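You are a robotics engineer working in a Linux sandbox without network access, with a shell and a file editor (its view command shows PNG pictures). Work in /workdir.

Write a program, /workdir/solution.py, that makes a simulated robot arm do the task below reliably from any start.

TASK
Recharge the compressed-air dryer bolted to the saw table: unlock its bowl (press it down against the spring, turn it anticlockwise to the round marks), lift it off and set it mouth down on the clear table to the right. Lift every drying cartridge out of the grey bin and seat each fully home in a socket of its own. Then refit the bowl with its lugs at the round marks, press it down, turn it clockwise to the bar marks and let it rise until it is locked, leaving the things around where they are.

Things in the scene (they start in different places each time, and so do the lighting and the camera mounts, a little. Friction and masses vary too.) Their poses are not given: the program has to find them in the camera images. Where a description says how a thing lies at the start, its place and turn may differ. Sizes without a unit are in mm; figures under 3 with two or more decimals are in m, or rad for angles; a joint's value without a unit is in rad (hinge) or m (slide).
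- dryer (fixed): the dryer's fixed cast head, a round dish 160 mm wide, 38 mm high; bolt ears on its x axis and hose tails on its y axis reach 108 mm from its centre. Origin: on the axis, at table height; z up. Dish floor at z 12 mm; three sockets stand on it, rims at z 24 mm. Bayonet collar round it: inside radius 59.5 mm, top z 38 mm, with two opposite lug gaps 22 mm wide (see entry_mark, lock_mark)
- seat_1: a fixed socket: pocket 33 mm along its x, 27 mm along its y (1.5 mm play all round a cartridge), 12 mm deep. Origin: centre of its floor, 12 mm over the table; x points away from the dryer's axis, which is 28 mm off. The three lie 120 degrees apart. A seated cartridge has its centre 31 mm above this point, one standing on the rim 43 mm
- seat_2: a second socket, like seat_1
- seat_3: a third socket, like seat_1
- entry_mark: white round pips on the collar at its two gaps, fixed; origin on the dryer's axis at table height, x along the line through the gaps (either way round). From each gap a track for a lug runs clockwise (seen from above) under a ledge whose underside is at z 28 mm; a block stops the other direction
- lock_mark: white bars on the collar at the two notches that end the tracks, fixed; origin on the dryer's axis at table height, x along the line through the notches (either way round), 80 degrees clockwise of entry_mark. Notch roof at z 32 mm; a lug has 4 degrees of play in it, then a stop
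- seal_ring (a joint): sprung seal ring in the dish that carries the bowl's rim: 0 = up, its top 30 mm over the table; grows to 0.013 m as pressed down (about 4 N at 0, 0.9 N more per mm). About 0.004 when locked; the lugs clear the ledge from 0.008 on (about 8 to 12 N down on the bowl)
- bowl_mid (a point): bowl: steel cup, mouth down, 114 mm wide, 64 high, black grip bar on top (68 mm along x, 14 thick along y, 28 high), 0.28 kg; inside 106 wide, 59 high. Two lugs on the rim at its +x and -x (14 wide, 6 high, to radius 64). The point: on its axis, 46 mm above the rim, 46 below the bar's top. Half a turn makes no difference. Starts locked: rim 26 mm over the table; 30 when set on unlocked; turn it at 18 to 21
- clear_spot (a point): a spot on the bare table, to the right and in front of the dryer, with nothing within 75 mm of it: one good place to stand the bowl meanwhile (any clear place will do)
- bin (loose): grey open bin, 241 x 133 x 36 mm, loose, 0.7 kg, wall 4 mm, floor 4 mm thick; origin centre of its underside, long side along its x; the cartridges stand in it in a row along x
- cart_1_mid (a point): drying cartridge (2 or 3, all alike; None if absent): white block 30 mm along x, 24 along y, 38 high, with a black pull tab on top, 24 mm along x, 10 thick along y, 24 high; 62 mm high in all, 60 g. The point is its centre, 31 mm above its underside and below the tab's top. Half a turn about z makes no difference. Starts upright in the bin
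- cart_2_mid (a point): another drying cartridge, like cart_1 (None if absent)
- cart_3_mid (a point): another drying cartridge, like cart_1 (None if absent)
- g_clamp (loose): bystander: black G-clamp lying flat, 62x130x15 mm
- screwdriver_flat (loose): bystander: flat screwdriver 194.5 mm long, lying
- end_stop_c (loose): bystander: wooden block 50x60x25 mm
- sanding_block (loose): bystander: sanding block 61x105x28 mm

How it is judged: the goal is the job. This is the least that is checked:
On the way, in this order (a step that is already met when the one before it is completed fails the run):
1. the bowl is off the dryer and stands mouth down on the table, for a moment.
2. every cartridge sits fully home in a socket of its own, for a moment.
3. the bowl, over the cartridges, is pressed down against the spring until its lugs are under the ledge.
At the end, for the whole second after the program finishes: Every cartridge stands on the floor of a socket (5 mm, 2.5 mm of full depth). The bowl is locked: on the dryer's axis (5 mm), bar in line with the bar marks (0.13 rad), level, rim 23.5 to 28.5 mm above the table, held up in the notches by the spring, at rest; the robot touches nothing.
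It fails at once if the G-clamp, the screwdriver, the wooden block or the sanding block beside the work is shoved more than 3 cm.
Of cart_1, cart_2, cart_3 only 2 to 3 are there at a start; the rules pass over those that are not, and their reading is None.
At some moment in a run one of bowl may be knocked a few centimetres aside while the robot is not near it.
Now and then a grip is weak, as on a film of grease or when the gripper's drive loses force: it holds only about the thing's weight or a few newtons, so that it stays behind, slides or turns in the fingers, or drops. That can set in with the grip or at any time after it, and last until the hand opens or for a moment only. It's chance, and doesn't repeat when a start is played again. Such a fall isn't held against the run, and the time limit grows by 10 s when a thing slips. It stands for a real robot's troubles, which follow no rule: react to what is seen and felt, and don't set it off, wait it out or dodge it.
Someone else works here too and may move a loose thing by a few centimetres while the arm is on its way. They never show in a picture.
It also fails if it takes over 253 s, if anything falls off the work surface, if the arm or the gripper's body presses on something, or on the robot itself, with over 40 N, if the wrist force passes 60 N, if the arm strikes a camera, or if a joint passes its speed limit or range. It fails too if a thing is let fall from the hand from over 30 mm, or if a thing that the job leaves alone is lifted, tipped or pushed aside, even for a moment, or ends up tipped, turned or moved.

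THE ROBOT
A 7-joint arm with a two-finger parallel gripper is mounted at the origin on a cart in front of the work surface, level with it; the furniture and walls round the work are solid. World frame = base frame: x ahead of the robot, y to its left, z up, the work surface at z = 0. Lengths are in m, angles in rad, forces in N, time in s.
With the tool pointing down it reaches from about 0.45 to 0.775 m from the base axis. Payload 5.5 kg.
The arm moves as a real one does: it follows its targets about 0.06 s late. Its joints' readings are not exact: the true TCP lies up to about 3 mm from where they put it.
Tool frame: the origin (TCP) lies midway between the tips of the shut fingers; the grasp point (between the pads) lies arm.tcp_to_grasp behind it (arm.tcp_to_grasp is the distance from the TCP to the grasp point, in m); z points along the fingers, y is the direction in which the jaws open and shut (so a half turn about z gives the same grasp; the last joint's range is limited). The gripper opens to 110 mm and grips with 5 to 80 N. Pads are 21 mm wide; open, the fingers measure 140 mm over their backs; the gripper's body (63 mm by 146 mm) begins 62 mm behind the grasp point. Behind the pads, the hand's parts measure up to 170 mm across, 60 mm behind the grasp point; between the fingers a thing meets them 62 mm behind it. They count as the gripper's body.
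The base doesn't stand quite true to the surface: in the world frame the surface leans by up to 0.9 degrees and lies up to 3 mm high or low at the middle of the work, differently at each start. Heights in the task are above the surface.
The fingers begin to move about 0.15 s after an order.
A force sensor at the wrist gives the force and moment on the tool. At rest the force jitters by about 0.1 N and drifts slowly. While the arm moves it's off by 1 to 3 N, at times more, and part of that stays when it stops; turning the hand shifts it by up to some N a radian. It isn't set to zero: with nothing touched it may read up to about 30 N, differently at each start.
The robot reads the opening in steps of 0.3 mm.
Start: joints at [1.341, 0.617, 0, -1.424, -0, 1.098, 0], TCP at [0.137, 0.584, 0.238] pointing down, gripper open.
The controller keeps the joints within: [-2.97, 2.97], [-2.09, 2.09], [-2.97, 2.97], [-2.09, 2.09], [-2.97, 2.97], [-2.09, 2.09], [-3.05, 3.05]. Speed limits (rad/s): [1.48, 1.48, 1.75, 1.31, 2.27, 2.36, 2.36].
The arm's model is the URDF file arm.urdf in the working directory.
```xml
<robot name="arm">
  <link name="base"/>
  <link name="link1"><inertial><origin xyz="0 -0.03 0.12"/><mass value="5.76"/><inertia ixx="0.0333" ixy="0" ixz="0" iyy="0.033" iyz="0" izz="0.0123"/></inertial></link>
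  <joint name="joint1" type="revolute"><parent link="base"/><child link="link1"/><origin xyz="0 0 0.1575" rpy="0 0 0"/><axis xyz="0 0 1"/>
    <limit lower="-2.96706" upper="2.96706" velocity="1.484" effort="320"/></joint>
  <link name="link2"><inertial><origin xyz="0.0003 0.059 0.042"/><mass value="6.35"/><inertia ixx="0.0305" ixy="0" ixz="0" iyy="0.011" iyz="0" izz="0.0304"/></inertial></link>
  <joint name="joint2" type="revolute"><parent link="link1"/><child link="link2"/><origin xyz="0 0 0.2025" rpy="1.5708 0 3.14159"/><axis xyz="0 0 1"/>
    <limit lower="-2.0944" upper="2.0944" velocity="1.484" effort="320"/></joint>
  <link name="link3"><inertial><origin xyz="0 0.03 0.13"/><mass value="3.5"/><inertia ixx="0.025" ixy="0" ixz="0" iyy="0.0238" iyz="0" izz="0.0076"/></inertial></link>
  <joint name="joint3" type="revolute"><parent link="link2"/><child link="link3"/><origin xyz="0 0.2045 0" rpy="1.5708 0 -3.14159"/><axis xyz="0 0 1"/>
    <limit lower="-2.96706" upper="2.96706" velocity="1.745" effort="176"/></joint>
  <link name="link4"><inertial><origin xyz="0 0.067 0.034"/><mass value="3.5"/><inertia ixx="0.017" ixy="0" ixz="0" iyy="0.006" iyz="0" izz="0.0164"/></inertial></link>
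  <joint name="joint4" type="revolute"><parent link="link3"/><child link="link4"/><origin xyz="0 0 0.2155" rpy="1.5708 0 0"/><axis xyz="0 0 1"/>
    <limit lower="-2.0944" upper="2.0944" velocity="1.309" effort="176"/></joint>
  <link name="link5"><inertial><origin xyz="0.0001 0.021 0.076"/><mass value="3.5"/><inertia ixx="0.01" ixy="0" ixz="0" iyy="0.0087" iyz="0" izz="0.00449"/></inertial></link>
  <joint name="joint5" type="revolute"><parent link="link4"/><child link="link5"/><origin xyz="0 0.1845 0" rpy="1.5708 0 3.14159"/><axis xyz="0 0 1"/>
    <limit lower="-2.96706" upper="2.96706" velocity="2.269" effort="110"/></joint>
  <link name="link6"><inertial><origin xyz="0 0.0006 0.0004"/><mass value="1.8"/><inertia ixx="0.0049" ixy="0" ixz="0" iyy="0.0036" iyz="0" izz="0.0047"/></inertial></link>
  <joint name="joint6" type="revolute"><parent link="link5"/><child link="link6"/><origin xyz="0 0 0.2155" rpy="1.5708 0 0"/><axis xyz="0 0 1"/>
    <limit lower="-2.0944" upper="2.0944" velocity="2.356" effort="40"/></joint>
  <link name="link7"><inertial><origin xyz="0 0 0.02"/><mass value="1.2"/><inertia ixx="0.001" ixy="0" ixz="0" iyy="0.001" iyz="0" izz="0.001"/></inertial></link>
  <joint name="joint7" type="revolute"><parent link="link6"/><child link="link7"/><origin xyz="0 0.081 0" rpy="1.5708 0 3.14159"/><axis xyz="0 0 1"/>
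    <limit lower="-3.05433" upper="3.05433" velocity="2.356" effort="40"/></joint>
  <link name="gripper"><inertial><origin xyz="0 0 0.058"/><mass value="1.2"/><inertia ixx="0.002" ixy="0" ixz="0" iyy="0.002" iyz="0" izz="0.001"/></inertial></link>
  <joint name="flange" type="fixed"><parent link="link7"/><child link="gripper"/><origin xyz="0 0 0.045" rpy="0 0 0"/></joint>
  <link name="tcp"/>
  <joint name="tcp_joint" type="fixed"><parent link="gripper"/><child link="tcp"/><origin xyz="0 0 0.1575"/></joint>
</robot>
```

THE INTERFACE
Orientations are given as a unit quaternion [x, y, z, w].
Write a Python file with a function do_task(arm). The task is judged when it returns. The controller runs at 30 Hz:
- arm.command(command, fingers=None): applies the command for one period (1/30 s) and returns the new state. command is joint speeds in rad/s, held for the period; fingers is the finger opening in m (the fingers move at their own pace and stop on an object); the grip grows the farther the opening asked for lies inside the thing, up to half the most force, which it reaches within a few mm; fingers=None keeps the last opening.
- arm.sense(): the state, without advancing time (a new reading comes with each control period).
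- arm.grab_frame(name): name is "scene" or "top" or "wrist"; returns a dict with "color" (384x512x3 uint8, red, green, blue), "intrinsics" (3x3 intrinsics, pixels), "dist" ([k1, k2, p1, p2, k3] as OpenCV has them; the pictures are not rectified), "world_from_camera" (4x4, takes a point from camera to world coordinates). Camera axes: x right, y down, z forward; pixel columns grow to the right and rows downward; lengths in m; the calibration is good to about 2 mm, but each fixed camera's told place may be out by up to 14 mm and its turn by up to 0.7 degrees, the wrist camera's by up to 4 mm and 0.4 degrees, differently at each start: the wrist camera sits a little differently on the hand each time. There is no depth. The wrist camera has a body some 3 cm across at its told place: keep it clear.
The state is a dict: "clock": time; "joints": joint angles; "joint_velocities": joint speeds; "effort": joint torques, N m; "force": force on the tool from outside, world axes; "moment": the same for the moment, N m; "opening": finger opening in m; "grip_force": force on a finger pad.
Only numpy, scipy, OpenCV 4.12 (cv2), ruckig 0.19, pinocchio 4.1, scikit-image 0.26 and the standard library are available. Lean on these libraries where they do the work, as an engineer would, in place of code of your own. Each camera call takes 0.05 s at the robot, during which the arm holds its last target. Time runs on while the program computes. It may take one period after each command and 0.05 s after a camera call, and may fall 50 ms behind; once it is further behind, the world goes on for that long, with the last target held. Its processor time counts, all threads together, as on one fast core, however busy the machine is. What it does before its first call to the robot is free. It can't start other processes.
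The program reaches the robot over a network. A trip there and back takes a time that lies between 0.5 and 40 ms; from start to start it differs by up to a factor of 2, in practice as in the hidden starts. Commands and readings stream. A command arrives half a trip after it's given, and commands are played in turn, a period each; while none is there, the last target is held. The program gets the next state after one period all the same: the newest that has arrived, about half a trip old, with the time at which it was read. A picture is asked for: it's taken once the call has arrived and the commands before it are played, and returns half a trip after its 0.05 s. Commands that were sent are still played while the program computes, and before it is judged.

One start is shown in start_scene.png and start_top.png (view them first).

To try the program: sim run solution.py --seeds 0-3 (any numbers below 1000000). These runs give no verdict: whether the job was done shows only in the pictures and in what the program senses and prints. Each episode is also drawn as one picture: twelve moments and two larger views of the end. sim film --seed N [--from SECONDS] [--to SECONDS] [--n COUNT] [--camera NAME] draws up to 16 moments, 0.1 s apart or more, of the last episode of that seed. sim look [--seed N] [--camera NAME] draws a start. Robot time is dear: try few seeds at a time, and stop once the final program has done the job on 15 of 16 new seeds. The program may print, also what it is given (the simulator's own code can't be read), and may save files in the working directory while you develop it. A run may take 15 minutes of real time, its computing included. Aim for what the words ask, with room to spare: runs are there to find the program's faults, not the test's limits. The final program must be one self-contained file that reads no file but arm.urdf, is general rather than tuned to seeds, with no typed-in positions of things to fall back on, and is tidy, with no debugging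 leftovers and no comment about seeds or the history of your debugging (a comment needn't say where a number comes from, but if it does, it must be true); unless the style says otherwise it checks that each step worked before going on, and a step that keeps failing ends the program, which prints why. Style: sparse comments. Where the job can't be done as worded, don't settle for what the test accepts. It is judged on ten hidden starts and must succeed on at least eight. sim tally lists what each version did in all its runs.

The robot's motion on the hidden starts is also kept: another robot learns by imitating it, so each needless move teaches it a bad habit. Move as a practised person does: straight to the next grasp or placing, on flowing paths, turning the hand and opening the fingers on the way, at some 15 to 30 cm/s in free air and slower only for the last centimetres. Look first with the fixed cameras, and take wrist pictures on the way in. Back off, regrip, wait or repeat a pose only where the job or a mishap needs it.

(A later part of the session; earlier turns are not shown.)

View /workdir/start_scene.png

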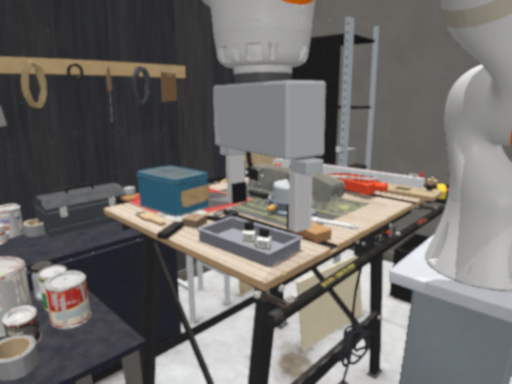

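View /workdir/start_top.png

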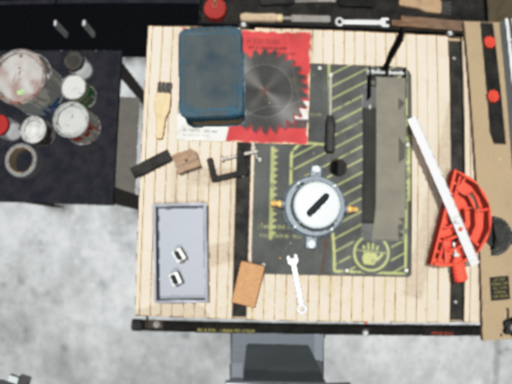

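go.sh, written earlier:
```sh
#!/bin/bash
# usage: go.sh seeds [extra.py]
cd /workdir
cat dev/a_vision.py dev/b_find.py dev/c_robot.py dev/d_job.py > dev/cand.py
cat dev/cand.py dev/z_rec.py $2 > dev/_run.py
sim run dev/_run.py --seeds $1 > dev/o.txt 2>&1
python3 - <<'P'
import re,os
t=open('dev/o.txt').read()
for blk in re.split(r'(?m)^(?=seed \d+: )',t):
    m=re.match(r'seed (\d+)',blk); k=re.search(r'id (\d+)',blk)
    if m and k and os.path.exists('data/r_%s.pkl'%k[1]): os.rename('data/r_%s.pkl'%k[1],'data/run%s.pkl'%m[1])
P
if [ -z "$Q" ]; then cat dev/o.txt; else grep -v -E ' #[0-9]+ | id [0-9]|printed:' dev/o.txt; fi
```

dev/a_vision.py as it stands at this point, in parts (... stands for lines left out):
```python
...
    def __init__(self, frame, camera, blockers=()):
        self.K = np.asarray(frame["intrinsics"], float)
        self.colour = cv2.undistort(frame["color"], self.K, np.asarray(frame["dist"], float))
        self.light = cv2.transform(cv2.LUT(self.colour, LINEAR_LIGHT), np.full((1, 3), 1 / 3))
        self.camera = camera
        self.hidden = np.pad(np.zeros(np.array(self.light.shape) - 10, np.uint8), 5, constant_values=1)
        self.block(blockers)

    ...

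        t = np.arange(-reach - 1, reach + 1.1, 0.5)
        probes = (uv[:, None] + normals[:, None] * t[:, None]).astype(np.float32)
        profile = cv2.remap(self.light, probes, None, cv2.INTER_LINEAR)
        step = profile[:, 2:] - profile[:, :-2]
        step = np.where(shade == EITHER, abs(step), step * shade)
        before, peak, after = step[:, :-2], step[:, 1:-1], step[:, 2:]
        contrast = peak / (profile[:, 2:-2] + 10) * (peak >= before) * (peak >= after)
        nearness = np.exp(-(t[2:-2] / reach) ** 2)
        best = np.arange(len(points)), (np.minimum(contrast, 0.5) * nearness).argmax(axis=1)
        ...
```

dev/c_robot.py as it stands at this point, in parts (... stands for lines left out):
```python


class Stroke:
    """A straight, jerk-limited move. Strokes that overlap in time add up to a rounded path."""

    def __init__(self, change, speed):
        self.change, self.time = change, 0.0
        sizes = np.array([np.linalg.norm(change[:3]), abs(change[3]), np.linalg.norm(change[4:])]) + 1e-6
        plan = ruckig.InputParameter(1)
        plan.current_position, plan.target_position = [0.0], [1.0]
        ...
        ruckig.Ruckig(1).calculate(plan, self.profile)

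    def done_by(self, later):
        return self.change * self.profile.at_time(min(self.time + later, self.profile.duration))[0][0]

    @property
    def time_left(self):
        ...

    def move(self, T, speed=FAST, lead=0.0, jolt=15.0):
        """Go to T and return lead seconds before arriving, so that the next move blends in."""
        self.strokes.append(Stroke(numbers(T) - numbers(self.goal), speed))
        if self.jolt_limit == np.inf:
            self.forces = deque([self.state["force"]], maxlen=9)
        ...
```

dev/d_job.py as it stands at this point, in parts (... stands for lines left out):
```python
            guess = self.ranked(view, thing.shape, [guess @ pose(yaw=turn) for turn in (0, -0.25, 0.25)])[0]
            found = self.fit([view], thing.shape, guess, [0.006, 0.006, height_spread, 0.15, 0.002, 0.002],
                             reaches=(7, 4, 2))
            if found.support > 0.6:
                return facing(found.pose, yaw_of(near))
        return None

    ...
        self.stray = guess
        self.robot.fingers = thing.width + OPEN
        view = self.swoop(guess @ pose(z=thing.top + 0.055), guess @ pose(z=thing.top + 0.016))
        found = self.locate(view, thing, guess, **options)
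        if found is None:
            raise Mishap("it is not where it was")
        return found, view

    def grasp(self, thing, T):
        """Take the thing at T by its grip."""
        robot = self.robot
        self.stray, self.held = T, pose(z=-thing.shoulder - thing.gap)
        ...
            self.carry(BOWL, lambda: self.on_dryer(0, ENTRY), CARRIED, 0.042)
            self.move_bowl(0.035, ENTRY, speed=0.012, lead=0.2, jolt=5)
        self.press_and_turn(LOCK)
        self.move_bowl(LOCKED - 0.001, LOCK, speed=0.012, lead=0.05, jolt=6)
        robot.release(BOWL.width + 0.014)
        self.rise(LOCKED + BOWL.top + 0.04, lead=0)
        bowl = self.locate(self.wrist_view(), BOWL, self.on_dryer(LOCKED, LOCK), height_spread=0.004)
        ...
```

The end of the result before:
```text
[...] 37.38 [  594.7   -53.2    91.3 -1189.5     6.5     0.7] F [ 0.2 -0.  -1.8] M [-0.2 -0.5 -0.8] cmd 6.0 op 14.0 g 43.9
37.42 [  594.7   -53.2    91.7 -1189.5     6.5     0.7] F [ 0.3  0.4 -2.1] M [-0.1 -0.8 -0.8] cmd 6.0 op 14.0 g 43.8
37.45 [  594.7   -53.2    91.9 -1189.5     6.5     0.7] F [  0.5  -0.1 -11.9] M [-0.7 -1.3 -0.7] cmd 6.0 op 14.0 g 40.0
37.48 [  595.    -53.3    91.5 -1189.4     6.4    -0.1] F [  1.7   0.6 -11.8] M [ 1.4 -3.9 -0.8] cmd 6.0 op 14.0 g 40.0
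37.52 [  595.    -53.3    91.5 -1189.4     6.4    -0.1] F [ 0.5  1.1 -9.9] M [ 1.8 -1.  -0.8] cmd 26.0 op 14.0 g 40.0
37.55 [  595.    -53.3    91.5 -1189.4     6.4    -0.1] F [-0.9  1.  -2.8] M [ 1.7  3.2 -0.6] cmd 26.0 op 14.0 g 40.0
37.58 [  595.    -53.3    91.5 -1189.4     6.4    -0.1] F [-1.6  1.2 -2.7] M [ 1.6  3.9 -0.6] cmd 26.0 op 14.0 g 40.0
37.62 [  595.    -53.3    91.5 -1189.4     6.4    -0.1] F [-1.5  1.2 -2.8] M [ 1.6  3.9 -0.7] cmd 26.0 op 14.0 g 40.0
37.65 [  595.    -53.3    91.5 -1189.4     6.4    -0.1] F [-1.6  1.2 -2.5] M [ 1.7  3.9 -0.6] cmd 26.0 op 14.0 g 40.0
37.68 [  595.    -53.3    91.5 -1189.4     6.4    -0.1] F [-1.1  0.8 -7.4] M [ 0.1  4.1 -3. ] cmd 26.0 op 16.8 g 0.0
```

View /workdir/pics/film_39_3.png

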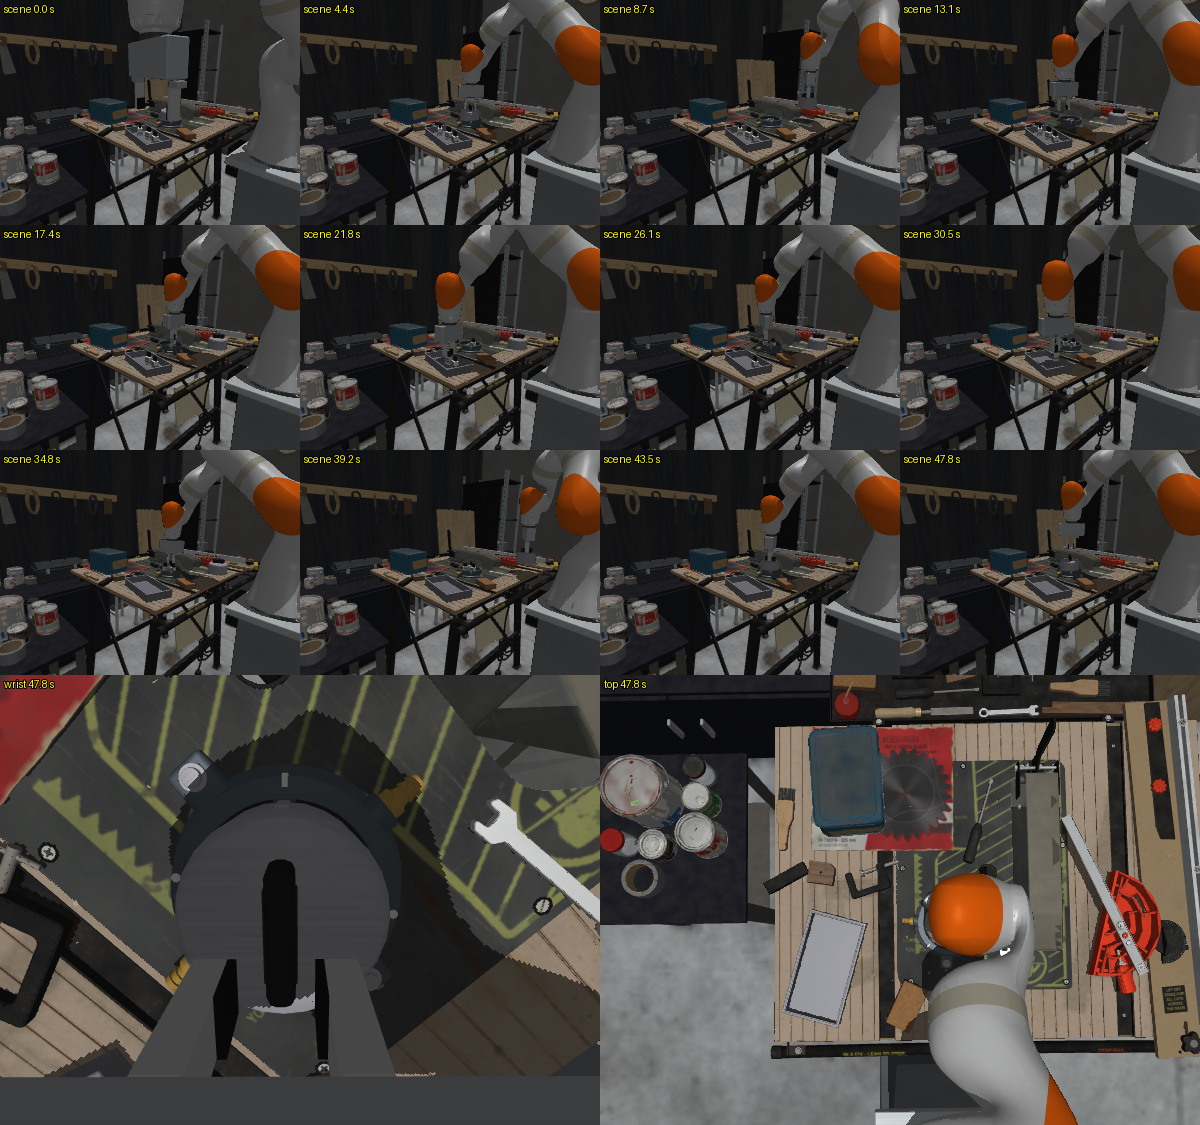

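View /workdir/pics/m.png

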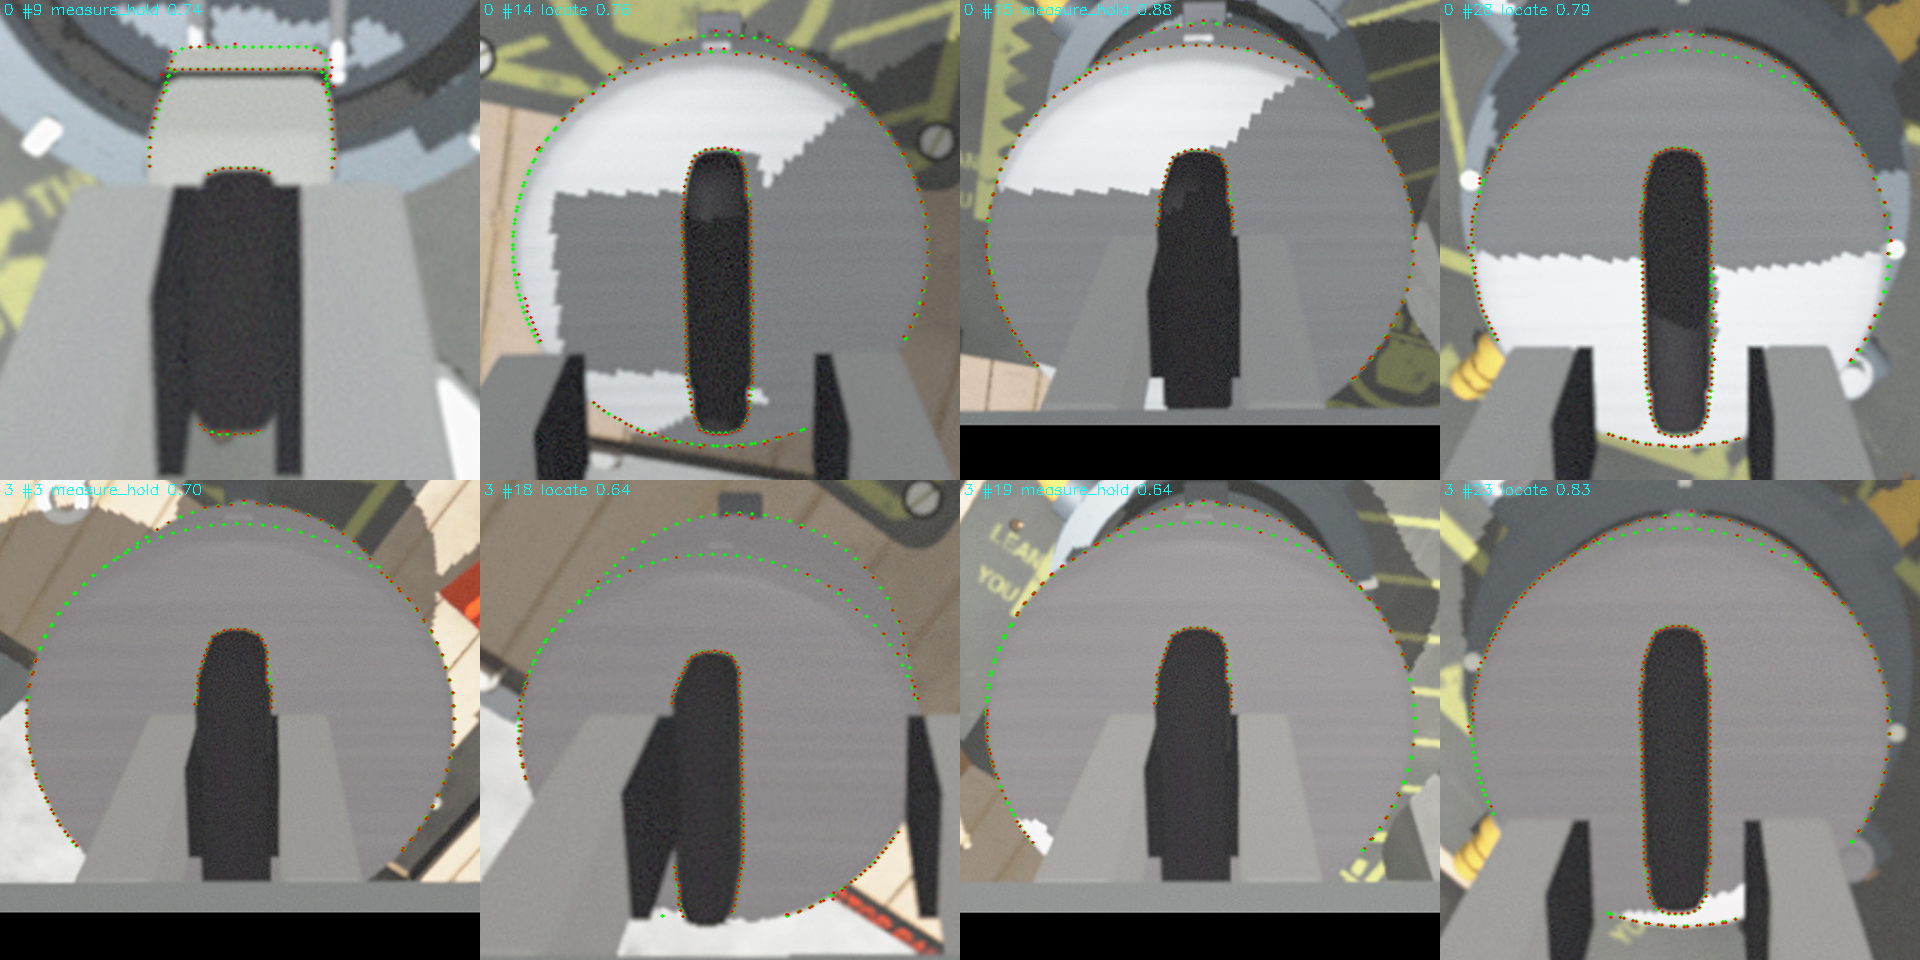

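```bash
cd /workdir; cat > dev/ed.py <<'E'
def rep(name,*pairs):
    p='/workdir/dev/%s.py'%name; s=open(p).read()
    for a,b in zip(pairs[::2],pairs[1::2]):
        assert s.count(a)==1,(s.count(a),a); s=s.replace(a,b)
    open(p,'w').write(s)
E
python3 - <<'E'
exec(open('dev/ed.py').read())
rep('a_vision',
"self.light = cv2.transform(cv2.LUT(self.colour, LINEAR_LIGHT), np.full((1, 3), 1 / 3))","self.light = cv2.LUT(self.colour, LINEAR_LIGHT)",
"np.array(self.light.shape) - 10","np.array(self.light.shape[:2]) - 10",
"""        profile = cv2.remap(self.light, probes, None, cv2.INTER_LINEAR)
        step = profile[:, 2:] - profile[:, :-2]
        step = np.where(shade == EITHER, abs(step), step * shade)
""","""        along = (normals[:, None, ::-1] * (0.8, -0.8)).astype(np.float32)
        profile = sum(cv2.remap(self.light, probes + k * along, None, cv2.INTER_LINEAR) for k in (-1, 0, 1)) / 3
        step, third = profile[:, 2:] - profile[:, :-2], np.full(3, 1 / 3, np.float32)
        step = np.where(shade == EITHER, np.sqrt(step ** 2 @ third), step @ third * shade)
""",
"contrast = peak / (profile[:, 2:-2] + 10)","contrast = peak / (profile[:, 2:-2] @ third + 10)")
rep('b_find',"> 0.465)","> 0.475)")
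rep('c_robot',
'''    """A straight, jerk-limited move. Strokes that overlap in time add up to a rounded path."""

    def __init__(self, change, speed):
        self.change, self.time = change, 0.0
''','''    """A jerk-limited move, straight unless that would pass too near the arm's base.

    Strokes that overlap in time add up to a rounded path.
    """

    def __init__(self, start, end, speed):
        self.change = change = end - start
        self.time, self.bow = 0.0, np.zeros(6)
        share = -start[:2] @ change[:2] / max(change[:2] @ change[:2], 1e-9)
        if 0.2 < share < 0.8:
            nearest = (start + share * change)[:2]
            self.bow[:2] = nearest * max(0.45 / np.linalg.norm(nearest) - 1, 0)
''',
'''        return self.change * self.profile.at_time(min(self.time + later, self.profile.duration))[0][0]
''','''        share = self.profile.at_time(min(self.time + later, self.profile.duration))[0][0]
        return self.change * share + self.bow * 4 * share * (1 - share)
''',
"Stroke(numbers(T) - numbers(self.goal), speed)","Stroke(numbers(self.goal), numbers(T), speed)")
rep('d_job',
"""        self.move_bowl(LOCKED - 0.001, LOCK, speed=0.012, lead=0.05, jolt=6)
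""","""        robot.touch(self.on_dryer(LOCKED - 0.0015, LOCK) @ inv(self.held), 0.012, lead=0.05, jolt=6)
""",
"            if found.support > 0.6:\n                return facing","            if found.support > 0.55:\n                return facing",
"""        found = self.locate(view, thing, guess, **options)
        if found is None:
""","""        found = self.locate(view, thing, guess, **options)
        if found is not None and apart(found, guess) > 0.03:
            self.robot.move(found @ pose(z=thing.top + 0.02), lead=0.12)
            view = self.wrist_view()
            found = self.locate(view, thing, found, **options)
        if found is None:
""")
E
cat > dev/x_drop.py <<'E'
import random
_S=dict(n=0,armed=None,until=-1,prev=None,done=set())
def FAULT(rec,f):
    j=rec.job; r=j.robot; t=rec.st['clock']
    if t<_S['until']: return _S['w']+.002
    if r.held_width==.010 and len(j.seated) not in _S['done']:
        y=r.target()[1]
        if _S['armed'] is None: _S['armed']=y+random.uniform(.02,1.03)*(j.dryer[1,3]-y)
        if y<_S['armed']:
            _S.update(until=t+.25,armed=None,w=r.held_width); _S['done'].add(len(j.seated)); print('%.1f INJECT drop at'%t,r.target()*1e3)
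    else: _S['armed']=None
    return f
E
dev/go.sh 5-6 dev/x_drop.py
```

```text
seed 5: ran (97.49 s, 0.68 s of it while the program computed)
  peaks (forces smoothed over 0.04 s; joint_speed as a share of its limit): {'wrist_N': 17.95, 'joint_speed': 0.85}; upsets: ['bowl knocked at 20.5 s']
  printed:
    id 1799218205789162157
      0.2 +0.03 #0 calibrate f[1] s=0.97 d [ 0.4  0.8 -2.4 -2.8  0.1 -1.9] -> [ 4.4 -1.2 -2.4 -2.8  0.1 -1.9]
      3.1 +0.07 #1 locate f[2] s=0.76 d [-0.1 -0.8 -1.7  3.5 -4.8 -2. ] -> [ 590.5   34.1   24.3 2207.9    4.4   -2.7]
      3.2 +0.03 #2 measure_dryer f[2] s=1.00 d [  0.    0.8   0.1 -19.5   1.1  -6.3] -> [ 590.8   35.    -1.6 -220.1    4.2   -9. ]
      8.9 +0.08 #3 measure_hold f[3] s=0.86 d [ 0.2  0.   0.  -0.5  0.4  3. ] -> [ 414.4 -242.9   91.1  476.8    3.    -6.2]
     13.8 +0.03 #4 locate f[5] s=0.86 d [-0.3  0.1  1.1 33.1 -1.6  1.6] -> [  579.2   313.1     4.5 -2922.1     6.1   -10.3]
    16.0 INJECT drop at [567.7 133.7 131.6 -69.6   4.9  -9.5]
    16.5 s, cartridge: it slipped out of the fingers
     19.4 +0.07 #5 find_stray f[6] s=0.47 d [ -4.2 -12.3 -13.7  68.7 266.1  96.8] -> [  601.5    -4.6    -4.2 -2962.2 -1298.9  -207.1]
     19.5 +0.07 #6 find_stray f[6] s=0.45 d [  -4.4  -13.9    4.6 -222.6   52.7   92.7] -> [  601.3    -1.9    25.6  3103.1 -1974.3  -307.4]
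     19.6 +0.10 #7 find_stray f[6] s=0.45 d [  -4.4  -13.9    4.6 -222.6   52.7   92.7] -> [  601.3    -1.9    25.6  3103.1 -1974.3  -307.4]
     19.7 +0.07 #8 find_stray f[6] s=0.45 d [  -4.4  -13.9    4.6 -222.6   52.7   92.7] -> [  601.3    -1.9    25.6  3103.1 -1974.3  -307.4]
     19.8 +0.07 #9 find_stray f[6] s=0.29 d [  0.9   4.   -0.1 221.9  32.3 -52.3] -> [  607.     -5.7    30.9  2827.8 -1502.2  -398. ]
     19.8 +0.03 #10 find_stray f[6] s=0.29 d [  0.9   4.   -0.1 221.9  32.3 -52.3] -> [  607.     -5.7    30.9  2827.8 -1502.2  -398. ]
     19.9 +0.07 #11 find_stray f[6] s=0.28 d [  4.3  -1.5  -7.  146.3 135.3  57. ] -> [  618.5     2.1     6.4  3042.9 -1027.6  -595.2]
     19.9 +0.07 #12 find_stray f[6] s=0.31 d [  6.9   1.5  -4.9 500.1 184.1  -6.2] -> [  603.2    -3.      7.6  3087.5 -1159.2  -207.9]
     21.8 +0.03 #13 find_stray f[7] s=0.27 d [ 13.4   0.1  -1.5 -21.5 -32.5 -90.2] -> [  646.4   176.6    16.4 -2022.1  1349.2  -626.4]
     21.9 +0.03 #14 find_stray f[7] s=0.46 d [ -0.7   6.7   1.8 -95.   97.4  -6.9] -> [ 545.   177.2   20.2  -36.2 1150.1   52.1]
     21.9 +0.07 #15 find_stray f[7] s=0.46 d [ -0.7   6.7   1.8 -95.   97.4  -6.9] -> [ 545.   177.2   20.2  -36.2 1150.1   52.1]
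     22.0 +0.07 #16 find_stray f[7] s=0.33 d [  -3.9   -1.5    1.2 -190.7 -245.8  -92.7] -> [ 540.7  179.9   30.7 -814.6 1315.7  219.1]
     22.0 +0.07 #17 find_stray f[7] s=0.33 d [  -3.9   -1.5    1.2 -190.7 -245.8  -92.7] -> [ 540.7  179.9   30.7 -814.6 1315.7  219.1]
     22.1 +0.07 #18 find_stray f[7] s=0.42 d [  0.1  -9.1   1.6 203.4 -46.3  -7.3] -> [ 542.8  179.8   31.4  262.9 1904.8   99.9]
     22.2 +0.03 #19 find_stray f[7] s=0.40 d [   0.6  -19.    -0.5   31.9 -144.1  -74.9] -> [ 543.7  182.1   10.    26.6 1430.1  -28.4]
     22.2 +0.07 #20 find_stray f[7] s=0.40 d [   0.6  -19.    -0.5   31.9 -144.1  -74.9] -> [ 543.7  182.1   10.    26.6 1430.1  -28.4]
     24.3 +0.07 #21 find_stray f[8] s=0.39 d [  -2.8   16.4    2.3 -122.7   60.7  103.8] -> [  601.3    -8.1    28.6  3131.1 -1093.6  -196. ]
     24.3 +0.07 #22 find_stray f[8] s=0.39 d [  -2.8   16.4    2.3 -122.7   60.7  103.8] -> [  601.3    -8.1    28.6  3131.1 -1093.6  -196. ]
     24.4 +0.07 #23 find_stray f[8] s=0.33 d [  -5.   -11.6   -1.1 -204.  -447.2   93.2] -> [  601.     -7.     29.7  3090.3 -1482.6  -221. ]
     24.5 +0.07 #24 find_stray f[8] s=0.42 d [   0.7   26.1   -7.7 -122.    60.6   35. ] -> [  597.9   -14.2    54.8  3102.7 -1620.5  -148.6]
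     24.5 +0.07 #25 find_stray f[8] s=0.26 d [  8.9   8.3  -4.2 171.2  13.6 -30.7] -> [  597.8   -12.     40.7 -2149.8 -1595.9   -71.2]
     24.6 +0.10 #26 find_stray f[8] s=0.34 d [ -0.1  26.   -4.4   9.8 129.5  68.2] -> [  612.2    -8.5    54.8 -2751.4 -1573.9  -639.7]
     24.7 +0.07 #27 find_stray f[8] s=0.34 d [ -0.1  26.   -4.4   9.8 129.5  68.2] -> [  612.2    -8.5    54.8 -2751.4 -1573.9  -639.7]
     24.8 +0.07 #28 find_stray f[8] s=0.43 d [  20.1    9.9    4.6 -242.    70.5 -170.2] -> [  604.9    -8.9    34.  -2329.4 -1182.3  -298.8]
     26.6 +0.07 #29 find_stray f[9] s=0.52 d [-10.9  14.9  -1.3 207.2 123.   79.1] -> [ 583.2   84.1   57.8 -293.8 2007.5  596.1]
     26.7 +0.03 #30 find_stray f[9] s=0.61 d [  1.2  11.   -0.4 124.9 135.7 -28.7] -> [ 581.2   85.4   50.7  413.3 1999.   599.6]
     26.7 +0.07 #31 find_stray f[9] s=0.59 d [ -1.   -1.8  -5.5 348.5 297.1 133.8] -> [  600.3    -4.5     9.  -2658.3 -1323.1  -260.2]
     26.8 +0.07 #32 find_stray f[9] s=0.58 d [   8.1    6.7   -0.4 -645.3   74.5 -112. ] -> [ 581.    85.5   50.2  432.2 1993.8  603.5]
     26.8 +0.07 #33 find_stray f[9] s=0.58 d [  -1.5   -0.3   -5.5 -413.9  315.6 -127.5] -> [  600.2    -4.7     9.5 -2635.5 -1339.3  -261.1]
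     26.9 +0.07 #34 find_stray f[9] s=0.56 d [ -6.1  -9.2   0.5 168.9  63.4  55.7] -> [ 573.1   89.8   19.6  555.7 1520.4  598.6]
     27.0 +0.07 #35 find_stray f[9] s=0.56 d [   2.1    3.1    1.2  -72.8   69.2 -109.2] -> [ 573.4   88.5   29.5 -392.3 1385.5  676.2]
     27.0 +0.07 #36 find_stray f[9] s=0.58 d [   1.     6.9   -4.6 -540.6   14.    90.6] -> [  612.7    -0.8    47.2 -2487.1 -1749.7  -726. ]
     27.9 +0.07 #37 find_stray f[9, 10] s=0.60 d [-0.3  0.6 -0.2 -1.7  4.3  6.2] -> [ 580.9   85.3   51.3  423.2 1997.6  616. ]
     27.9 +0.03 #38 find_stray f[9, 10] s=0.52 d [  0.4  -1.5  -0.1  20.5  -5.5 -15.4] -> [  599.5    -4.4     7.7 -2650.8 -1326.5  -237.9]
     27.9 +0.10 #39 find_stray f[9, 10] s=0.52 d [  0.1  -1.7  -0.   -7.2  -8.7 -11. ] -> [  599.5    -4.5     7.9 -2653.4 -1337.9  -242.2]
     28.1 +0.07 #40 find_stray f[9, 10] s=0.60 d [  0.1   1.3  -0.4 -21.2   9.4   2. ] -> [ 581.    85.3   51.5  416.7 2000.1  613.7]
     28.9 +0.07 #41 find_bin f[5] s=0.40 d [ -0.4   1.5   0.1 -17.4  -0.2  -0.1] -> [513.4 290.6  -1.1  32.6   4.1  -9.1]
     41.2 +0.07 #42 find_stray f[11] s=0.65 d [  0.1 -10.8   3.4 -20.6 -74.9   3.8] -> [  458.5   264.1    28.7 -2611.7 -1590.2  -996. ]
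     41.3 +0.03 #43 find_stray f[11] s=0.65 d [ -0.1 -11.2   1.9  -1.6 -74.5   7.4] -> [  458.6   264.1    28.9 -2587.5 -1586.7 -1002.3]
     41.3 +0.07 #44 find_stray f[11] s=0.64 d [  1.6 -10.6   3.3 -19.5 -73.5   3.1] -> [  458.4   264.1    29.  -2611.6 -1592.1  -995.5]
     41.4 +0.07 #45 find_stray f[11] s=0.74 d [  0.5   2.4  -6.3 -53.7 496.3  24.1] -> [  460.8   262.7    12.1 -2629.5 -1292.9  -850.9]
     41.4 +0.07 #46 find_stray f[11] s=0.74 d [  0.5   2.4  -6.3 -53.7 496.3  24.1] -> [  460.8   262.7    12.1 -2629.5 -1292.9  -850.9]
     41.5 +0.03 #47 find_stray f[11] s=0.74 d [  0.5   2.4  -6.3 -53.7 496.3  24.1] -> [  460.8   262.7    12.1 -2629.5 -1292.9  -850.9]
     41.5 +0.07 #48 find_stray f[11] s=0.63 d [ -1.5 -11.1   3.4 -14.9 -77.4   5.5] -> [  458.6   264.1    28.4 -2603.5 -1586.3  -997.5]
     41.6 +0.07 #49 find_stray f[11] s=0.66 d [  0.2 -15.4  -2.6  86.2 -50.8   3. ] -> [  459.8   262.     13.2 -2503.2 -1286.4  -810.4]
     42.5 +0.10 #50 find_stray f[11, 12] s=0.69 d [ -0.7  10.6   0.4  23.2 200.6  17.6] -> [  460.6   262.8    22.7 -2602.4 -1457.7  -966.8]
     42.6 +0.07 #51 find_stray f[11, 12] s=0.69 d [ -0.7  10.6   0.4  23.2 200.6  17.6] -> [  460.6   262.8    22.7 -2602.4 -1457.7  -966.8]
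     42.6 +0.10 #52 find_stray f[11, 12] s=0.69 d [ -0.7  10.6   0.4  23.2 200.6  17.6] -> [  460.6   262.8    22.7 -2602.4 -1457.7  -966.8]
     42.7 +0.07 #53 find_stray f[11, 12] s=0.69 d [  -0.4    9.5    0.7 -125.3  229.7    6. ] -> [  460.6   262.8    22.6 -2603.3 -1457.3  -967. ]
     43.6 +0.07 #54 find_bin f[5] s=0.40 d [ -0.4   1.5   0.1 -17.4  -0.2  -0.1] -> [513.4 290.6  -1.1  32.6   4.1  -9.1]
    47.0 s, cartridge: the fingers did not close on it properly
     49.4 +0.07 #55 find_stray f[13] s=0.69 d [   0.1   -8.4    2.5   90.9 -111.    16.9] -> [  461.8   262.4    31.3 -2450.7 -1514.4 -1046.2]
     49.5 +0.03 #56 find_stray f[13] s=0.70 d [   2.6  -21.1    1.9  125.6 -215.2  -34.1] -> [  460.4   260.3     7.5 -2465.1 -1150.8  -717.1]
     49.5 +0.07 #57 find_stray f[13] s=0.70 d [  4.1  -2.3  -7.3 111.3 303.8 -34.5] -> [  460.4   260.3     7.5 -2470.6 -1150.3  -716.5]
     49.6 +0.07 #58 find_stray f[13] s=0.70 d [  4.1  -2.3  -7.3 111.3 303.8 -34.5] -> [  460.4   260.3     7.5 -2470.6 -1150.3  -716.5]
     49.6 +0.07 #59 find_stray f[13] s=0.68 d [   4.   -21.1    1.9  118.2 -215.3  -33.1] -> [  460.5   260.3     7.5 -2471.6 -1150.1  -718.2]
     49.7 +0.07 #60 find_stray f[13] s=0.53 d [  5.5 -15.3 -30.   18.5 136.4 -49.2] -> [  447.3   278.    -32.4 -2549.5  -554.2  -317.9]
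     49.8 +0.07 #61 find_stray f[13] s=0.53 d [  5.5 -15.3 -30.   18.5 136.4 -49.2] -> [  447.3   278.    -32.4 -2549.5  -554.2  -317.9]
     49.8 +0.07 #62 find_stray f[13] s=0.69 d [   1.6   -8.4    2.5   90.6 -110.8   17. ] -> [  461.8   262.4    31.4 -2450.9 -1514.5 -1046.4]
     50.7 +0.07 #63 find_stray f[13, 14] s=0.66 d [   0.5    1.7    0.4 -103.6    4.6  -11.2] -> [  460.2   260.2     9.2 -2577.2 -1163.5  -707.7]
     50.8 +0.13 #64 find_stray f[13, 14] s=0.66 d [  0.4   1.6   0.3 -98.8   5.  -10.3] -> [  460.2   260.2     9.2 -2577.2 -1162.6  -708.4]
     50.9 +0.10 #65 find_stray f[13, 14] s=0.66 d [  0.4   1.6   0.3 -98.8   5.  -10.3] -> [  460.2   260.2     9.2 -2577.2 -1162.6  -708.4]
     51.0 +0.10 #66 find_stray f[13, 14] s=0.59 d [ -1.4  -5.4   1.6 -20.8 -42.8  31.8] -> [  462.5   263.     25.6 -2435.8 -1447.  -1062.3]
     51.8 +0.07 #67 find_bin f[5] s=0.40 d [ -0.4   1.5   0.1 -17.4  -0.2  -0.1] -> [513.4 290.6  -1.1  32.6   4.1  -9.1]
     65.0 +0.07 #68 find_stray f[15] s=0.51 d [  10.    -0.3   -0.6    4.3    9.6 -219.2] -> [ 438.3  280.2   -4.   562.1 -136.8  233.9]
     65.1 +0.07 #69 find_stray f[15] s=0.40 d [ -1.4  -1.2  -6.3 -32.8 -39.3 231.6] -> [ 409.8  261.3   10.8  550.8 -719.8 1048.9]
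     65.2 +0.07 #70 find_stray f[15] s=0.37 d [-13.   -0.5  -0.7 -14.5  -4.1  81.5] -> [ 406.5  260.1   41.1  548.8 -878.  1387. ]
     65.2 +0.07 #71 find_stray f[15] s=0.48 d [   1.9   -1.1    1.5 -249.1  -11.5  -76.2] -> [ 433.4  276.8    1.5  570.6 -213.3  354.4]
     65.3 +0.07 #72 find_stray f[15] s=0.32 d [ 12.2  -0.9   0.6 -88.1 -20.7 -68. ] -> [  409.    262.9    28.    499.3 -1028.4  1564.4]
     65.3 +0.07 #73 find_stray f[15] s=0.23 d [-15.5   3.   -2.1  -8.6  98.4  69.4] -> [  411.2   253.4    43.5   708.6 -1078.7  1221.6]
     65.4 +0.03 #74 find_stray f[15] s=0.29 d [  2.8  11.6   4.6  -4.6  45.3 -26.5] -> [  467.9   253.1    25.6 -2607.5  -943.   -559.6]
     65.5 +0.07 #75 find_stray f[15] s=0.32 d [  -4.4    6.1   -5.8 -114.6  128.7  248.9] -> [ 412.3  257.3   13.6  624.8 -823.7  996.6]
     66.3 +0.03 #76 find_stray f[15, 16] s=0.82 d [   9.5   -0.    11.3   -3.5   13.5 -291.5] -> [448.6 286.6   4.3 555.5  29.7  -5.7]
     66.3 +0.10 #77 find_stray f[15, 16] s=0.36 d [   2.5    0.     6.2   13.3    9.1 -125. ] -> [ 437.5  279.3    6.1  581.3 -138.   254.2]
     66.4 +0.07 #78 find_stray f[15, 16] s=0.24 d [ -6.5  -0.4   0.1 -13.7  -2.   99.8] -> [ 408.4  260.2   17.   534.8 -772.7 1133.5]
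     66.5 +0.10 #79 find_stray f[15, 16] s=0.36 d [ -10.2   -3.6   -1.6   22.9  -44.2 -107.2] -> [ 407.7  256.8   51.3  618.3 -879.6 1258. ]
     67.3 +0.03 #80 find_bin f[5] s=0.40 d [ -0.4   1.5   0.1 -17.4  -0.2  -0.1] -> [513.4 290.6  -1.1  32.6   4.1  -9.1]
     73.8 +0.00 #81 measure_hold f[17] s=0.86 d [-1.  -0.2  1.1 -0.  -1.9  7.3] -> [ 560.7   42.9   84.7 -212.7    4.    -1.9]
     73.9 +0.03 #82 measure_dryer f[17] s=0.95 d [-0.2 -0.3  0.   5.  -0.   0.9] -> [ 590.5   34.8   -1.6 -221.     4.4   -8.1]
     76.7 +0.03 #83 seat_cartridge f[18] s=0.81 d [ 0.4  0.1  0.  -6.5  5.4 -3.2] -> [ 563.5   40.9   10.2 -227.6    8.9  -12.4]
     78.5 +0.03 #84 locate f[20] s=0.85 d [ 0.1 -0.   1.1 40.7 -3.5  1.5] -> [  515.6   307.9     3.9 -3102.2     7.7   -10.5]
     81.3 +0.00 #85 measure_hold f[21] s=0.82 d [-0.4  0.   1.2 -0.5  0.2  1.6] -> [607.   59.   85.4 810.2   3.2  -7.5]
     81.3 +0.00 #86 measure_dryer f[21] s=0.88 d [-0.1  0.2  0.1 -3.9 -0.2  1.5] -> [ 590.5   35.1   -1.6 -218.9    4.5   -6.7]
     84.1 +0.03 #87 seat_cartridge f[22] s=0.79 d [ 0.1 -0.1 -0.4  0.9  1.6 -1.4] -> [609.4  55.7  10.3 829.1   6.7  -6.5]
     86.4 +0.03 #88 locate f[24] s=0.82 d [ -1.7  -1.1  -1.8 -11.3  -6.6   2.5] -> [  465.6  -259.4    -5.8 -2660.1    11.2    -8.1]
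     87.0 +0.07 #89 locate f[25] s=0.83 d [-0.9  0.1  0.6  8.2 -0.3 -1.6] -> [  465.8  -259.2    -5.1 -2661.8    10.7    -6.5]
     90.1 +0.03 #90 measure_hold f[26] s=0.37 d [-0.5  0.4 -0.  -2.7  4.9 -0.6] -> [588.   32.   93.8 477.3   9.5  -5.3]
     90.5 +0.03 #91 measure_hold f[26] s=0.82 d [  1.7  -0.   -0.7   1.    0.7 -30.2] -> [580.7  27.7  93.4 480.9 -45.2  90.7]
     90.6 +0.03 #92 measure_hold f[26] s=0.81 d [  1.8  -0.    1.8   1.1   0.4 -32. ] -> [580.7  27.7  93.4 481.  -44.6  89. ]
     90.6 +0.07 #93 measure_hold f[26] s=0.81 d [-3.4  0.  -0.6  1.3  1.  36.6] -> [580.8  27.8  93.4 481.3 -43.4  88. ]
     96.0 +0.07 #94 locate f[27] s=0.68 d [-0.5  0.2  0.2  3.9 -2.7 -1. ] -> [ 590.8   34.3   24.7 2230.     7.    -8.2]
    Done: 2 cartridges seated and the bowl locked.
    end 96.0 weak: ['16.2-16.5 med 0']
seed 6: ran (72.2 s, 0.68 s of it while the program computed)
  peaks (forces smoothed over 0.04 s; joint_speed as a share of its limit): {'wrist_N': 25.49, 'joint_speed': 0.6}; upsets: ['bowl knocked at 11.6 s']
  printed:
    id 1799218205790327182
      0.2 +0.07 #0 calibrate f[1] s=0.96 d [-0.5  0.5  2.3  1.6  2.3 -0.3] -> [ 1.5 -1.5  2.3  1.6  2.3 -0.3]
      3.2 +0.07 #1 locate f[2] s=0.88 d [-1.9  0.5  3.  11.3  1.2 -2.2] -> [ 522.1  -29.1   29.  2307.3    0.8    2.3]
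      3.3 +0.03 #2 measure_dryer f[2] s=0.86 d [-0.3  0.4 -0.8  5.5 -2.   1. ] -> [ 521.8  -28.6    2.2 -130.7   -1.     3.6]
      8.6 +0.07 #3 measure_hold f[3] s=0.88 d [ 0.1 -0.1  1.3  0.5 -0.7  0.1] -> [ 414.4 -248.    99.6  567.1   -2.     3.3]
     13.1 +0.03 #4 locate f[5] s=0.85 d [-0.2 -0.1  1.2 38.2 -1.6  1.5] -> [ 456.9  274.5    7.3 2991.5    0.2    1.9]
    15.2 INJECT drop at [ 477.1  115.4  135.2 -139.8   -0.4    2.8]
    15.7 s, cartridge: it slipped out of the fingers
     18.5 +0.07 #5 find_stray f[6] s=0.59 d [  -0.5   -9.9    2.2 -178.9  -28.8  -26. ] -> [ 470.2  101.1   34.1 -615.9 1748.7 -789.4]
     18.6 +0.07 #6 find_stray f[6] s=0.72 d [ -3.3 -12.9  -1.7 -62.8  29.5 -20.2] -> [ 471.3  103.8   19.7 -481.6 1461.1 -644.8]
     18.7 +0.03 #7 find_stray f[6] s=0.60 d [  -0.2  -10.5    1.3 -282.2  -40.6  -67.6] -> [ 472.1  100.3   33.9 -778.2 1701.1 -859.6]
     18.7 +0.07 #8 find_stray f[6] s=0.75 d [  8.2  -7.9   1.5 390.5  23.1 -89.3] -> [ 472.5  100.3   33.  -907.4 1684.6 -877.6]
     18.8 +0.07 #9 find_stray f[6] s=0.67 d [  6.7 -10.9  -2.  313.   33.6  34. ] -> [ 470.2  104.2   20.1 -870.6 1490.9 -621.9]
     18.8 +0.07 #10 find_stray f[6] s=0.51 d [-11.1  -5.9  -2.6 189.9  -2.1 -77.2] -> [ 468.4  105.3   20.6  519.4 1458.1 -707.2]
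     18.9 +0.07 #11 find_stray f[6] s=0.72 d [ -11.4   -6.7   -1.8 -848.4   -3.   -16.3] -> [ 471.3  104.    19.8 -475.  1446.9 -627.1]
     19.0 +0.07 #12 find_stray f[6] s=0.64 d [  5.6  -3.   -0.3 321.7  33.3 -50.7] -> [ 472.4   99.6   38.6 -949.9 1733.4 -858.9]
     19.8 +0.07 #13 find_stray f[6, 7] s=0.64 d [  0.   -1.9  -1.   22.4 -65.9 -13.4] -> [ 472.6  102.    31.7 -864.8 1639.4 -821.8]
     19.9 +0.10 #14 find_stray f[6, 7] s=0.71 d [-1.  -2.5 -0.2 41.  24.8 -1.4] -> [ 470.3  104.5   17.4 -443.8 1481.6 -659.3]
     20.0 +0.07 #15 find_stray f[6, 7] s=0.71 d [-1.  -2.5 -0.1 41.2 45.1 -6.5] -> [ 470.3  104.5   17.4 -443.5 1481.6 -659. ]
     20.1 +0.10 #16 find_stray f[6, 7] s=0.64 d [  0.3  -2.8  -0.3 -26.2 -24.7  -5.4] -> [ 469.4  105.    17.5 -890.1 1472.3 -603. ]
     20.8 +0.00 #17 find_bin f[5] s=0.54 d [-0.1  1.   2.2 11.   0.   0.2] -> [ 464.6  262.7    4.3 2823.3   -1.1    3.5]
     31.1 +0.07 #18 find_stray f[8] s=0.64 d [ -0.6  -9.8   2.5  19.9 -84.3  -7.1] -> [ 492.7  279.5   33.8  210.2 1829.4  364.6]
     31.1 +0.07 #19 find_stray f[8] s=0.66 d [  0.5  -7.5   1.7 -89.1 -68.2   1.8] -> [ 492.4  279.3   36.3  113.5 1841.8  384.8]
     31.2 +0.07 #20 find_stray f[8] s=0.80 d [  -2.2  -19.4    0.5  -86.9 -178.2   31. ] -> [ 490.7  280.9   13.   143.8 1352.7  327.2]
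     31.3 +0.10 #21 find_stray f[8] s=0.80 d [  -2.2  -19.4    0.5  -86.9 -178.2   31. ] -> [ 490.7  280.9   13.   143.8 1352.7  327.2]
     31.4 +0.07 #22 find_stray f[8] s=0.79 d [ -2.2  -0.3  -7.7 -76.8 341.6  30.4] -> [ 490.7  280.9   12.9  145.1 1353.   325.8]
     31.4 +0.10 #23 find_stray f[8] s=0.79 d [ -2.2  -0.3  -7.7 -76.8 341.6  30.4] -> [ 490.7  280.9   12.9  145.1 1353.   325.8]
     31.5 +0.07 #24 find_stray f[8] s=0.53 d [ -5.2 -10.4 -26.2 -36.7 150.9  56.2] -> [493.3 260.  -22.8 182.  623.5 194.6]
     31.6 +0.07 #25 find_stray f[8] s=0.53 d [ -5.2 -10.4 -26.2 -36.7 150.9  56.2] -> [493.3 260.  -22.8 182.  623.5 194.6]
     32.4 +0.07 #26 find_stray f[8, 9] s=0.67 d [ 0.3  1.9  0.1 34.6 35.5 -3.7] -> [ 491.1  281.2   14.8  172.5 1389.   325.7]
     32.5 +0.10 #27 find_stray f[8, 9] s=0.67 d [ 0.3  1.9  0.1 34.6 35.5 -3.7] -> [ 491.1  281.2   14.8  172.5 1389.   325.7]
     32.6 +0.07 #28 find_stray f[8, 9] s=0.72 d [ 0.2  1.9  0.1 59.6 35.5 -1.9] -> [ 491.   281.2   14.7  200.3 1388.9  326.8]
     32.7 +0.10 #29 find_stray f[8, 9] s=0.72 d [ 0.2  1.9  0.1 59.6 35.5 -1.9] -> [ 491.   281.2   14.7  200.3 1388.9  326.8]
     33.5 +0.03 #30 find_bin f[5] s=0.54 d [-0.1  1.   2.2 11.   0.   0.2] -> [ 464.6  262.7    4.3 2823.3   -1.1    3.5]
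     46.6 +0.07 #31 find_stray f[10] s=0.97 d [  0.4  -1.    0.5  27.  -12.4  -2.3] -> [463.1 264.5   2.  757.2  -8.8  -6.4]
     46.6 +0.07 #32 find_stray f[10] s=0.97 d [ -1.1  -1.    0.5  26.6 -12.6  -3. ] -> [463.1 264.5   2.  756.8  -8.4  -7. ]
     46.7 +0.03 #33 find_stray f[10] s=0.97 d [   0.2   -1.1    0.5 -234.2  -13.    -1.6] -> [463.1 264.6   2.  757.8  -6.8  -8.1]
     46.7 +0.07 #34 find_stray f[10] s=0.97 d [  -1.2   -0.7    0.6 -233.9  -13.    -1.9] -> [463.2 264.6   2.1 758.1  -6.6  -8.3]
     46.8 +0.07 #35 find_stray f[10] s=0.96 d [  0.7  -0.9   0.5 287.3 -11.2  -6.6] -> [463.1 264.5   2.  755.7  -8.   -7.3]
     46.9 +0.07 #36 find_stray f[10] s=0.97 d [ -0.7  -1.2   0.5 288.5 -10.4  -8.1] -> [463.2 264.6   2.  756.9  -6.6  -8.3]
     46.9 +0.03 #37 find_stray f[10] s=0.96 d [  3.3  -1.    0.5  26.8 -12.4  -1.4] -> [463.  264.4   2.  757.   -9.4  -5.7]
     47.0 +0.03 #38 find_stray f[10] s=0.96 d [   2.9   -1.8    0.5 -235.   -12.4    2.2] -> [463.  264.4   2.  757.   -9.6  -5.6]
     47.8 +0.07 #39 find_stray f[10, 11] s=0.89 d [  0.4  -0.4   5.4   3.3   6.3 -14.3] -> [463.6 264.6   7.5 760.2   6.  -13.1]
     47.8 +0.07 #40 find_stray f[10, 11] s=0.89 d [  0.4  -0.4   5.4   2.5   5.8 -12.4] -> [463.6 264.6   7.4 760.4   6.  -13.1]
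     47.9 +0.07 #41 find_stray f[10, 11] s=0.87 d [  0.3  -0.4   5.4   2.1   5.9 -10.8] -> [463.6 264.5   7.4 760.3   5.1 -12.1]
     48.0 +0.07 #42 find_stray f[10, 11] s=0.87 d [  0.4  -0.4   5.4   3.1   6.2 -13.6] -> [463.6 264.5   7.4 760.3   5.1 -12. ]
     48.7 +0.03 #43 find_bin f[5] s=0.54 d [-0.1  1.   2.2 11.   0.   0.2] -> [ 464.6  262.7    4.3 2823.3   -1.1    3.5]
     55.3 +0.03 #44 measure_hold f[12] s=0.90 d [-1.5  0.1  0.5  0.1  1.7  6.2] -> [ 492.7  -21.7   88.3 -121.3    1.2    9. ]
     55.4 +0.03 #45 measure_dryer f[12] s=0.81 d [-0.4 -0.4  0.  -2.6  0.1 -1.2] -> [ 521.4  -29.     2.2 -130.3   -1.1    2.5]
     58.1 +0.03 #46 seat_cartridge f[13] s=0.81 d [ 0.2 -0.1  0.8  2.9 -1.7 -0.6] -> [ 493.9  -25.5   15.2 -127.5   -2.8    2.1]
     60.1 +0.03 #47 locate f[15] s=0.92 d [ 0.   0.1  0.9 24.5 -0.3  1.3] -> [ 402.6  291.8    7.2 2190.3   -1.9    2.6]
    61.7 INJECT drop at [ 409.2  275.2  133.9 -962.3   -1.9    2.6]
    62.2 s, cartridge: it slipped out of the fingers
     64.3 +0.10 #48 find_stray f[16] s=0.45 d [ 14.5  -4.6 -18.1 196.6 259.6 161.8] -> [  454.4    74.9    -3.4  2801.7 -1316.8  -295.3]
     64.4 +0.07 #49 find_stray f[16] s=0.45 d [ 14.5  -4.6 -18.1 196.6 259.6 161.8] -> [  454.4    74.9    -3.4  2801.7 -1316.8  -295.3]
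     64.4 +0.07 #50 find_stray f[16] s=0.45 d [  -4.6   11.7   12.9 -116.3 -565.1  119.3] -> [  455.6    91.3    44.3 -3132.3  -994.   -161.8]
     64.5 +0.03 #51 find_stray f[16] s=0.45 d [  20.4   17.     3.1 -642.5   68.3 -130.4] -> [  448.9    81.3    59.1 -3014.  -1711.4    25.1]
     64.5 +0.10 #52 find_stray f[16] s=0.50 d [ -0.4   6.4   7.3 -61.8 -58.2  37.6] -> [ 449.9   88.1   26.5 3131.7 -990.5  -71.8]
     64.6 +0.03 #53 find_stray f[16] s=0.50 d [ -0.4   6.4   7.3 -61.8 -58.2  37.6] -> [ 449.9   88.1   26.5 3131.7 -990.5  -71.8]
     64.7 +0.10 #54 find_stray f[16] s=0.45 d [  -0.6    3.6    8.1  513.8 -270.5 -403.2] -> [  456.2    87.5    35.6  3085.6 -1075.7  -204.6]
     64.8 +0.07 #55 find_stray f[16] s=0.45 d [  -0.6    3.6    8.1  513.8 -270.5 -403.2] -> [  456.2    87.5    35.6  3085.6 -1075.7  -204.6]
     65.8 +0.07 #56 find_stray f[16, 17] s=0.35 d [  1.   -5.8  -4.6  -5.4 -19.8  -6.1] -> [ 449.5   87.4   19.1 3123.9 -970.7  -65.1]
     65.8 +0.10 #57 find_stray f[16, 17] s=0.35 d [  1.   -5.8  -4.6  -5.4 -19.8  -6.1] -> [ 449.5   87.4   19.1 3123.9 -970.7  -65.1]
     65.9 +0.10 #58 find_stray f[16, 17] s=0.25 d [  2.    2.3  -0.4 185.6  80.6 -27.1] -> [  451.7    73.7    -2.7  2933.5 -1387.2  -215.2]
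     66.0 +0.07 #59 find_stray f[16, 17] s=0.25 d [  2.    2.3  -0.4 185.6  80.6 -27.1] -> [  451.7    73.7    -2.7  2933.5 -1387.2  -215.2]
     68.2 +0.07 #60 find_stray f[18] s=0.65 d [   3.7  -18.4    5.8  169.  -226.9  -35.9] -> [  381.4   264.1    24.9 -2724.1 -1667.4  -435.3]
     68.3 +0.07 #61 find_stray f[18] s=0.65 d [   3.7  -18.4    5.8  169.  -226.9  -35.9] -> [  381.4   264.1    24.9 -2724.1 -1667.4  -435.3]
     68.3 +0.07 #62 find_stray f[18] s=0.69 d [  3.7 -10.5   2.6  43.6 145.6 -19.4] -> [  381.7   264.6    22.2 -2824.9 -1652.9  -460.8]
     68.4 +0.07 #63 find_stray f[18] s=0.63 d [  -2.7   -7.7    2.1 -389.3   76.4 -113.9] -> [  382.    264.1    25.3 -2479.9 -1645.6  -446. ]
     68.5 +0.07 #64 find_stray f[18] s=0.63 d [  -2.7   -7.7    2.1 -389.3   76.4 -113.9] -> [  382.    264.1    25.3 -2479.9 -1645.6  -446. ]
     68.5 +0.07 #65 find_stray f[18] s=0.76 d [  9.6  -4.8   2.6 815.7 111.8  89.3] -> [  382.    264.6    22.5 -2834.4 -1648.1  -465.6]
     68.6 +0.07 #66 find_stray f[18] s=0.76 d [  9.6  -4.8   2.6 815.7 111.8  89.3] -> [  382.    264.6    22.5 -2834.4 -1648.1  -465.6]
     68.7 +0.07 #67 find_stray f[18] s=0.73 d [  2.  -10.1   3.   38.1 146.4 -16.9] -> [  381.9   264.6    22.5 -2827.8 -1652.6  -465.1]
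     69.5 +0.07 #68 find_stray f[18, 19] s=0.66 d [  0.9  -1.5   0.4  -9.7 -11.8 -20.2] -> [  381.    264.5    21.  -2867.7 -1646.6  -428.5]
     69.6 +0.07 #69 find_stray f[18, 19] s=0.66 d [  0.9  -1.5   0.4  -9.7 -11.8 -20.2] -> [  381.    264.5    21.  -2867.7 -1646.6  -428.5]
     69.7 +0.10 #70 find_stray f[18, 19] s=0.67 d [  0.8  -1.5   0.4 -15.1 -16.1 -18.8] -> [  381.    264.5    21.  -2865.1 -1646.4  -428.8]
     69.8 +0.07 #71 find_stray f[18, 19] s=0.67 d [  0.7  -1.3   0.3 -17.9 -15.4 -17.1] -> [  380.9   264.5    20.9 -2863.1 -1646.7  -427.4]
     70.6 +0.03 #72 find_bin f[15] s=0.50 d [-0.6  0.8 -1.8 -6.9 -0.1  0.2] -> [ 451.7  270.3    0.4 2830.5   -1.     3.4]
    Stopped: the fingers cannot get at a fallen cartridge.
    end 70.7 weak: ['15.4-15.7 med 0', '61.9-62.2 med 0']
seed 5 drawn, picture: /workdir/pics/film_41_5.png
seed 6 drawn, picture: /workdir/pics/film_41_6.png
2 run
```

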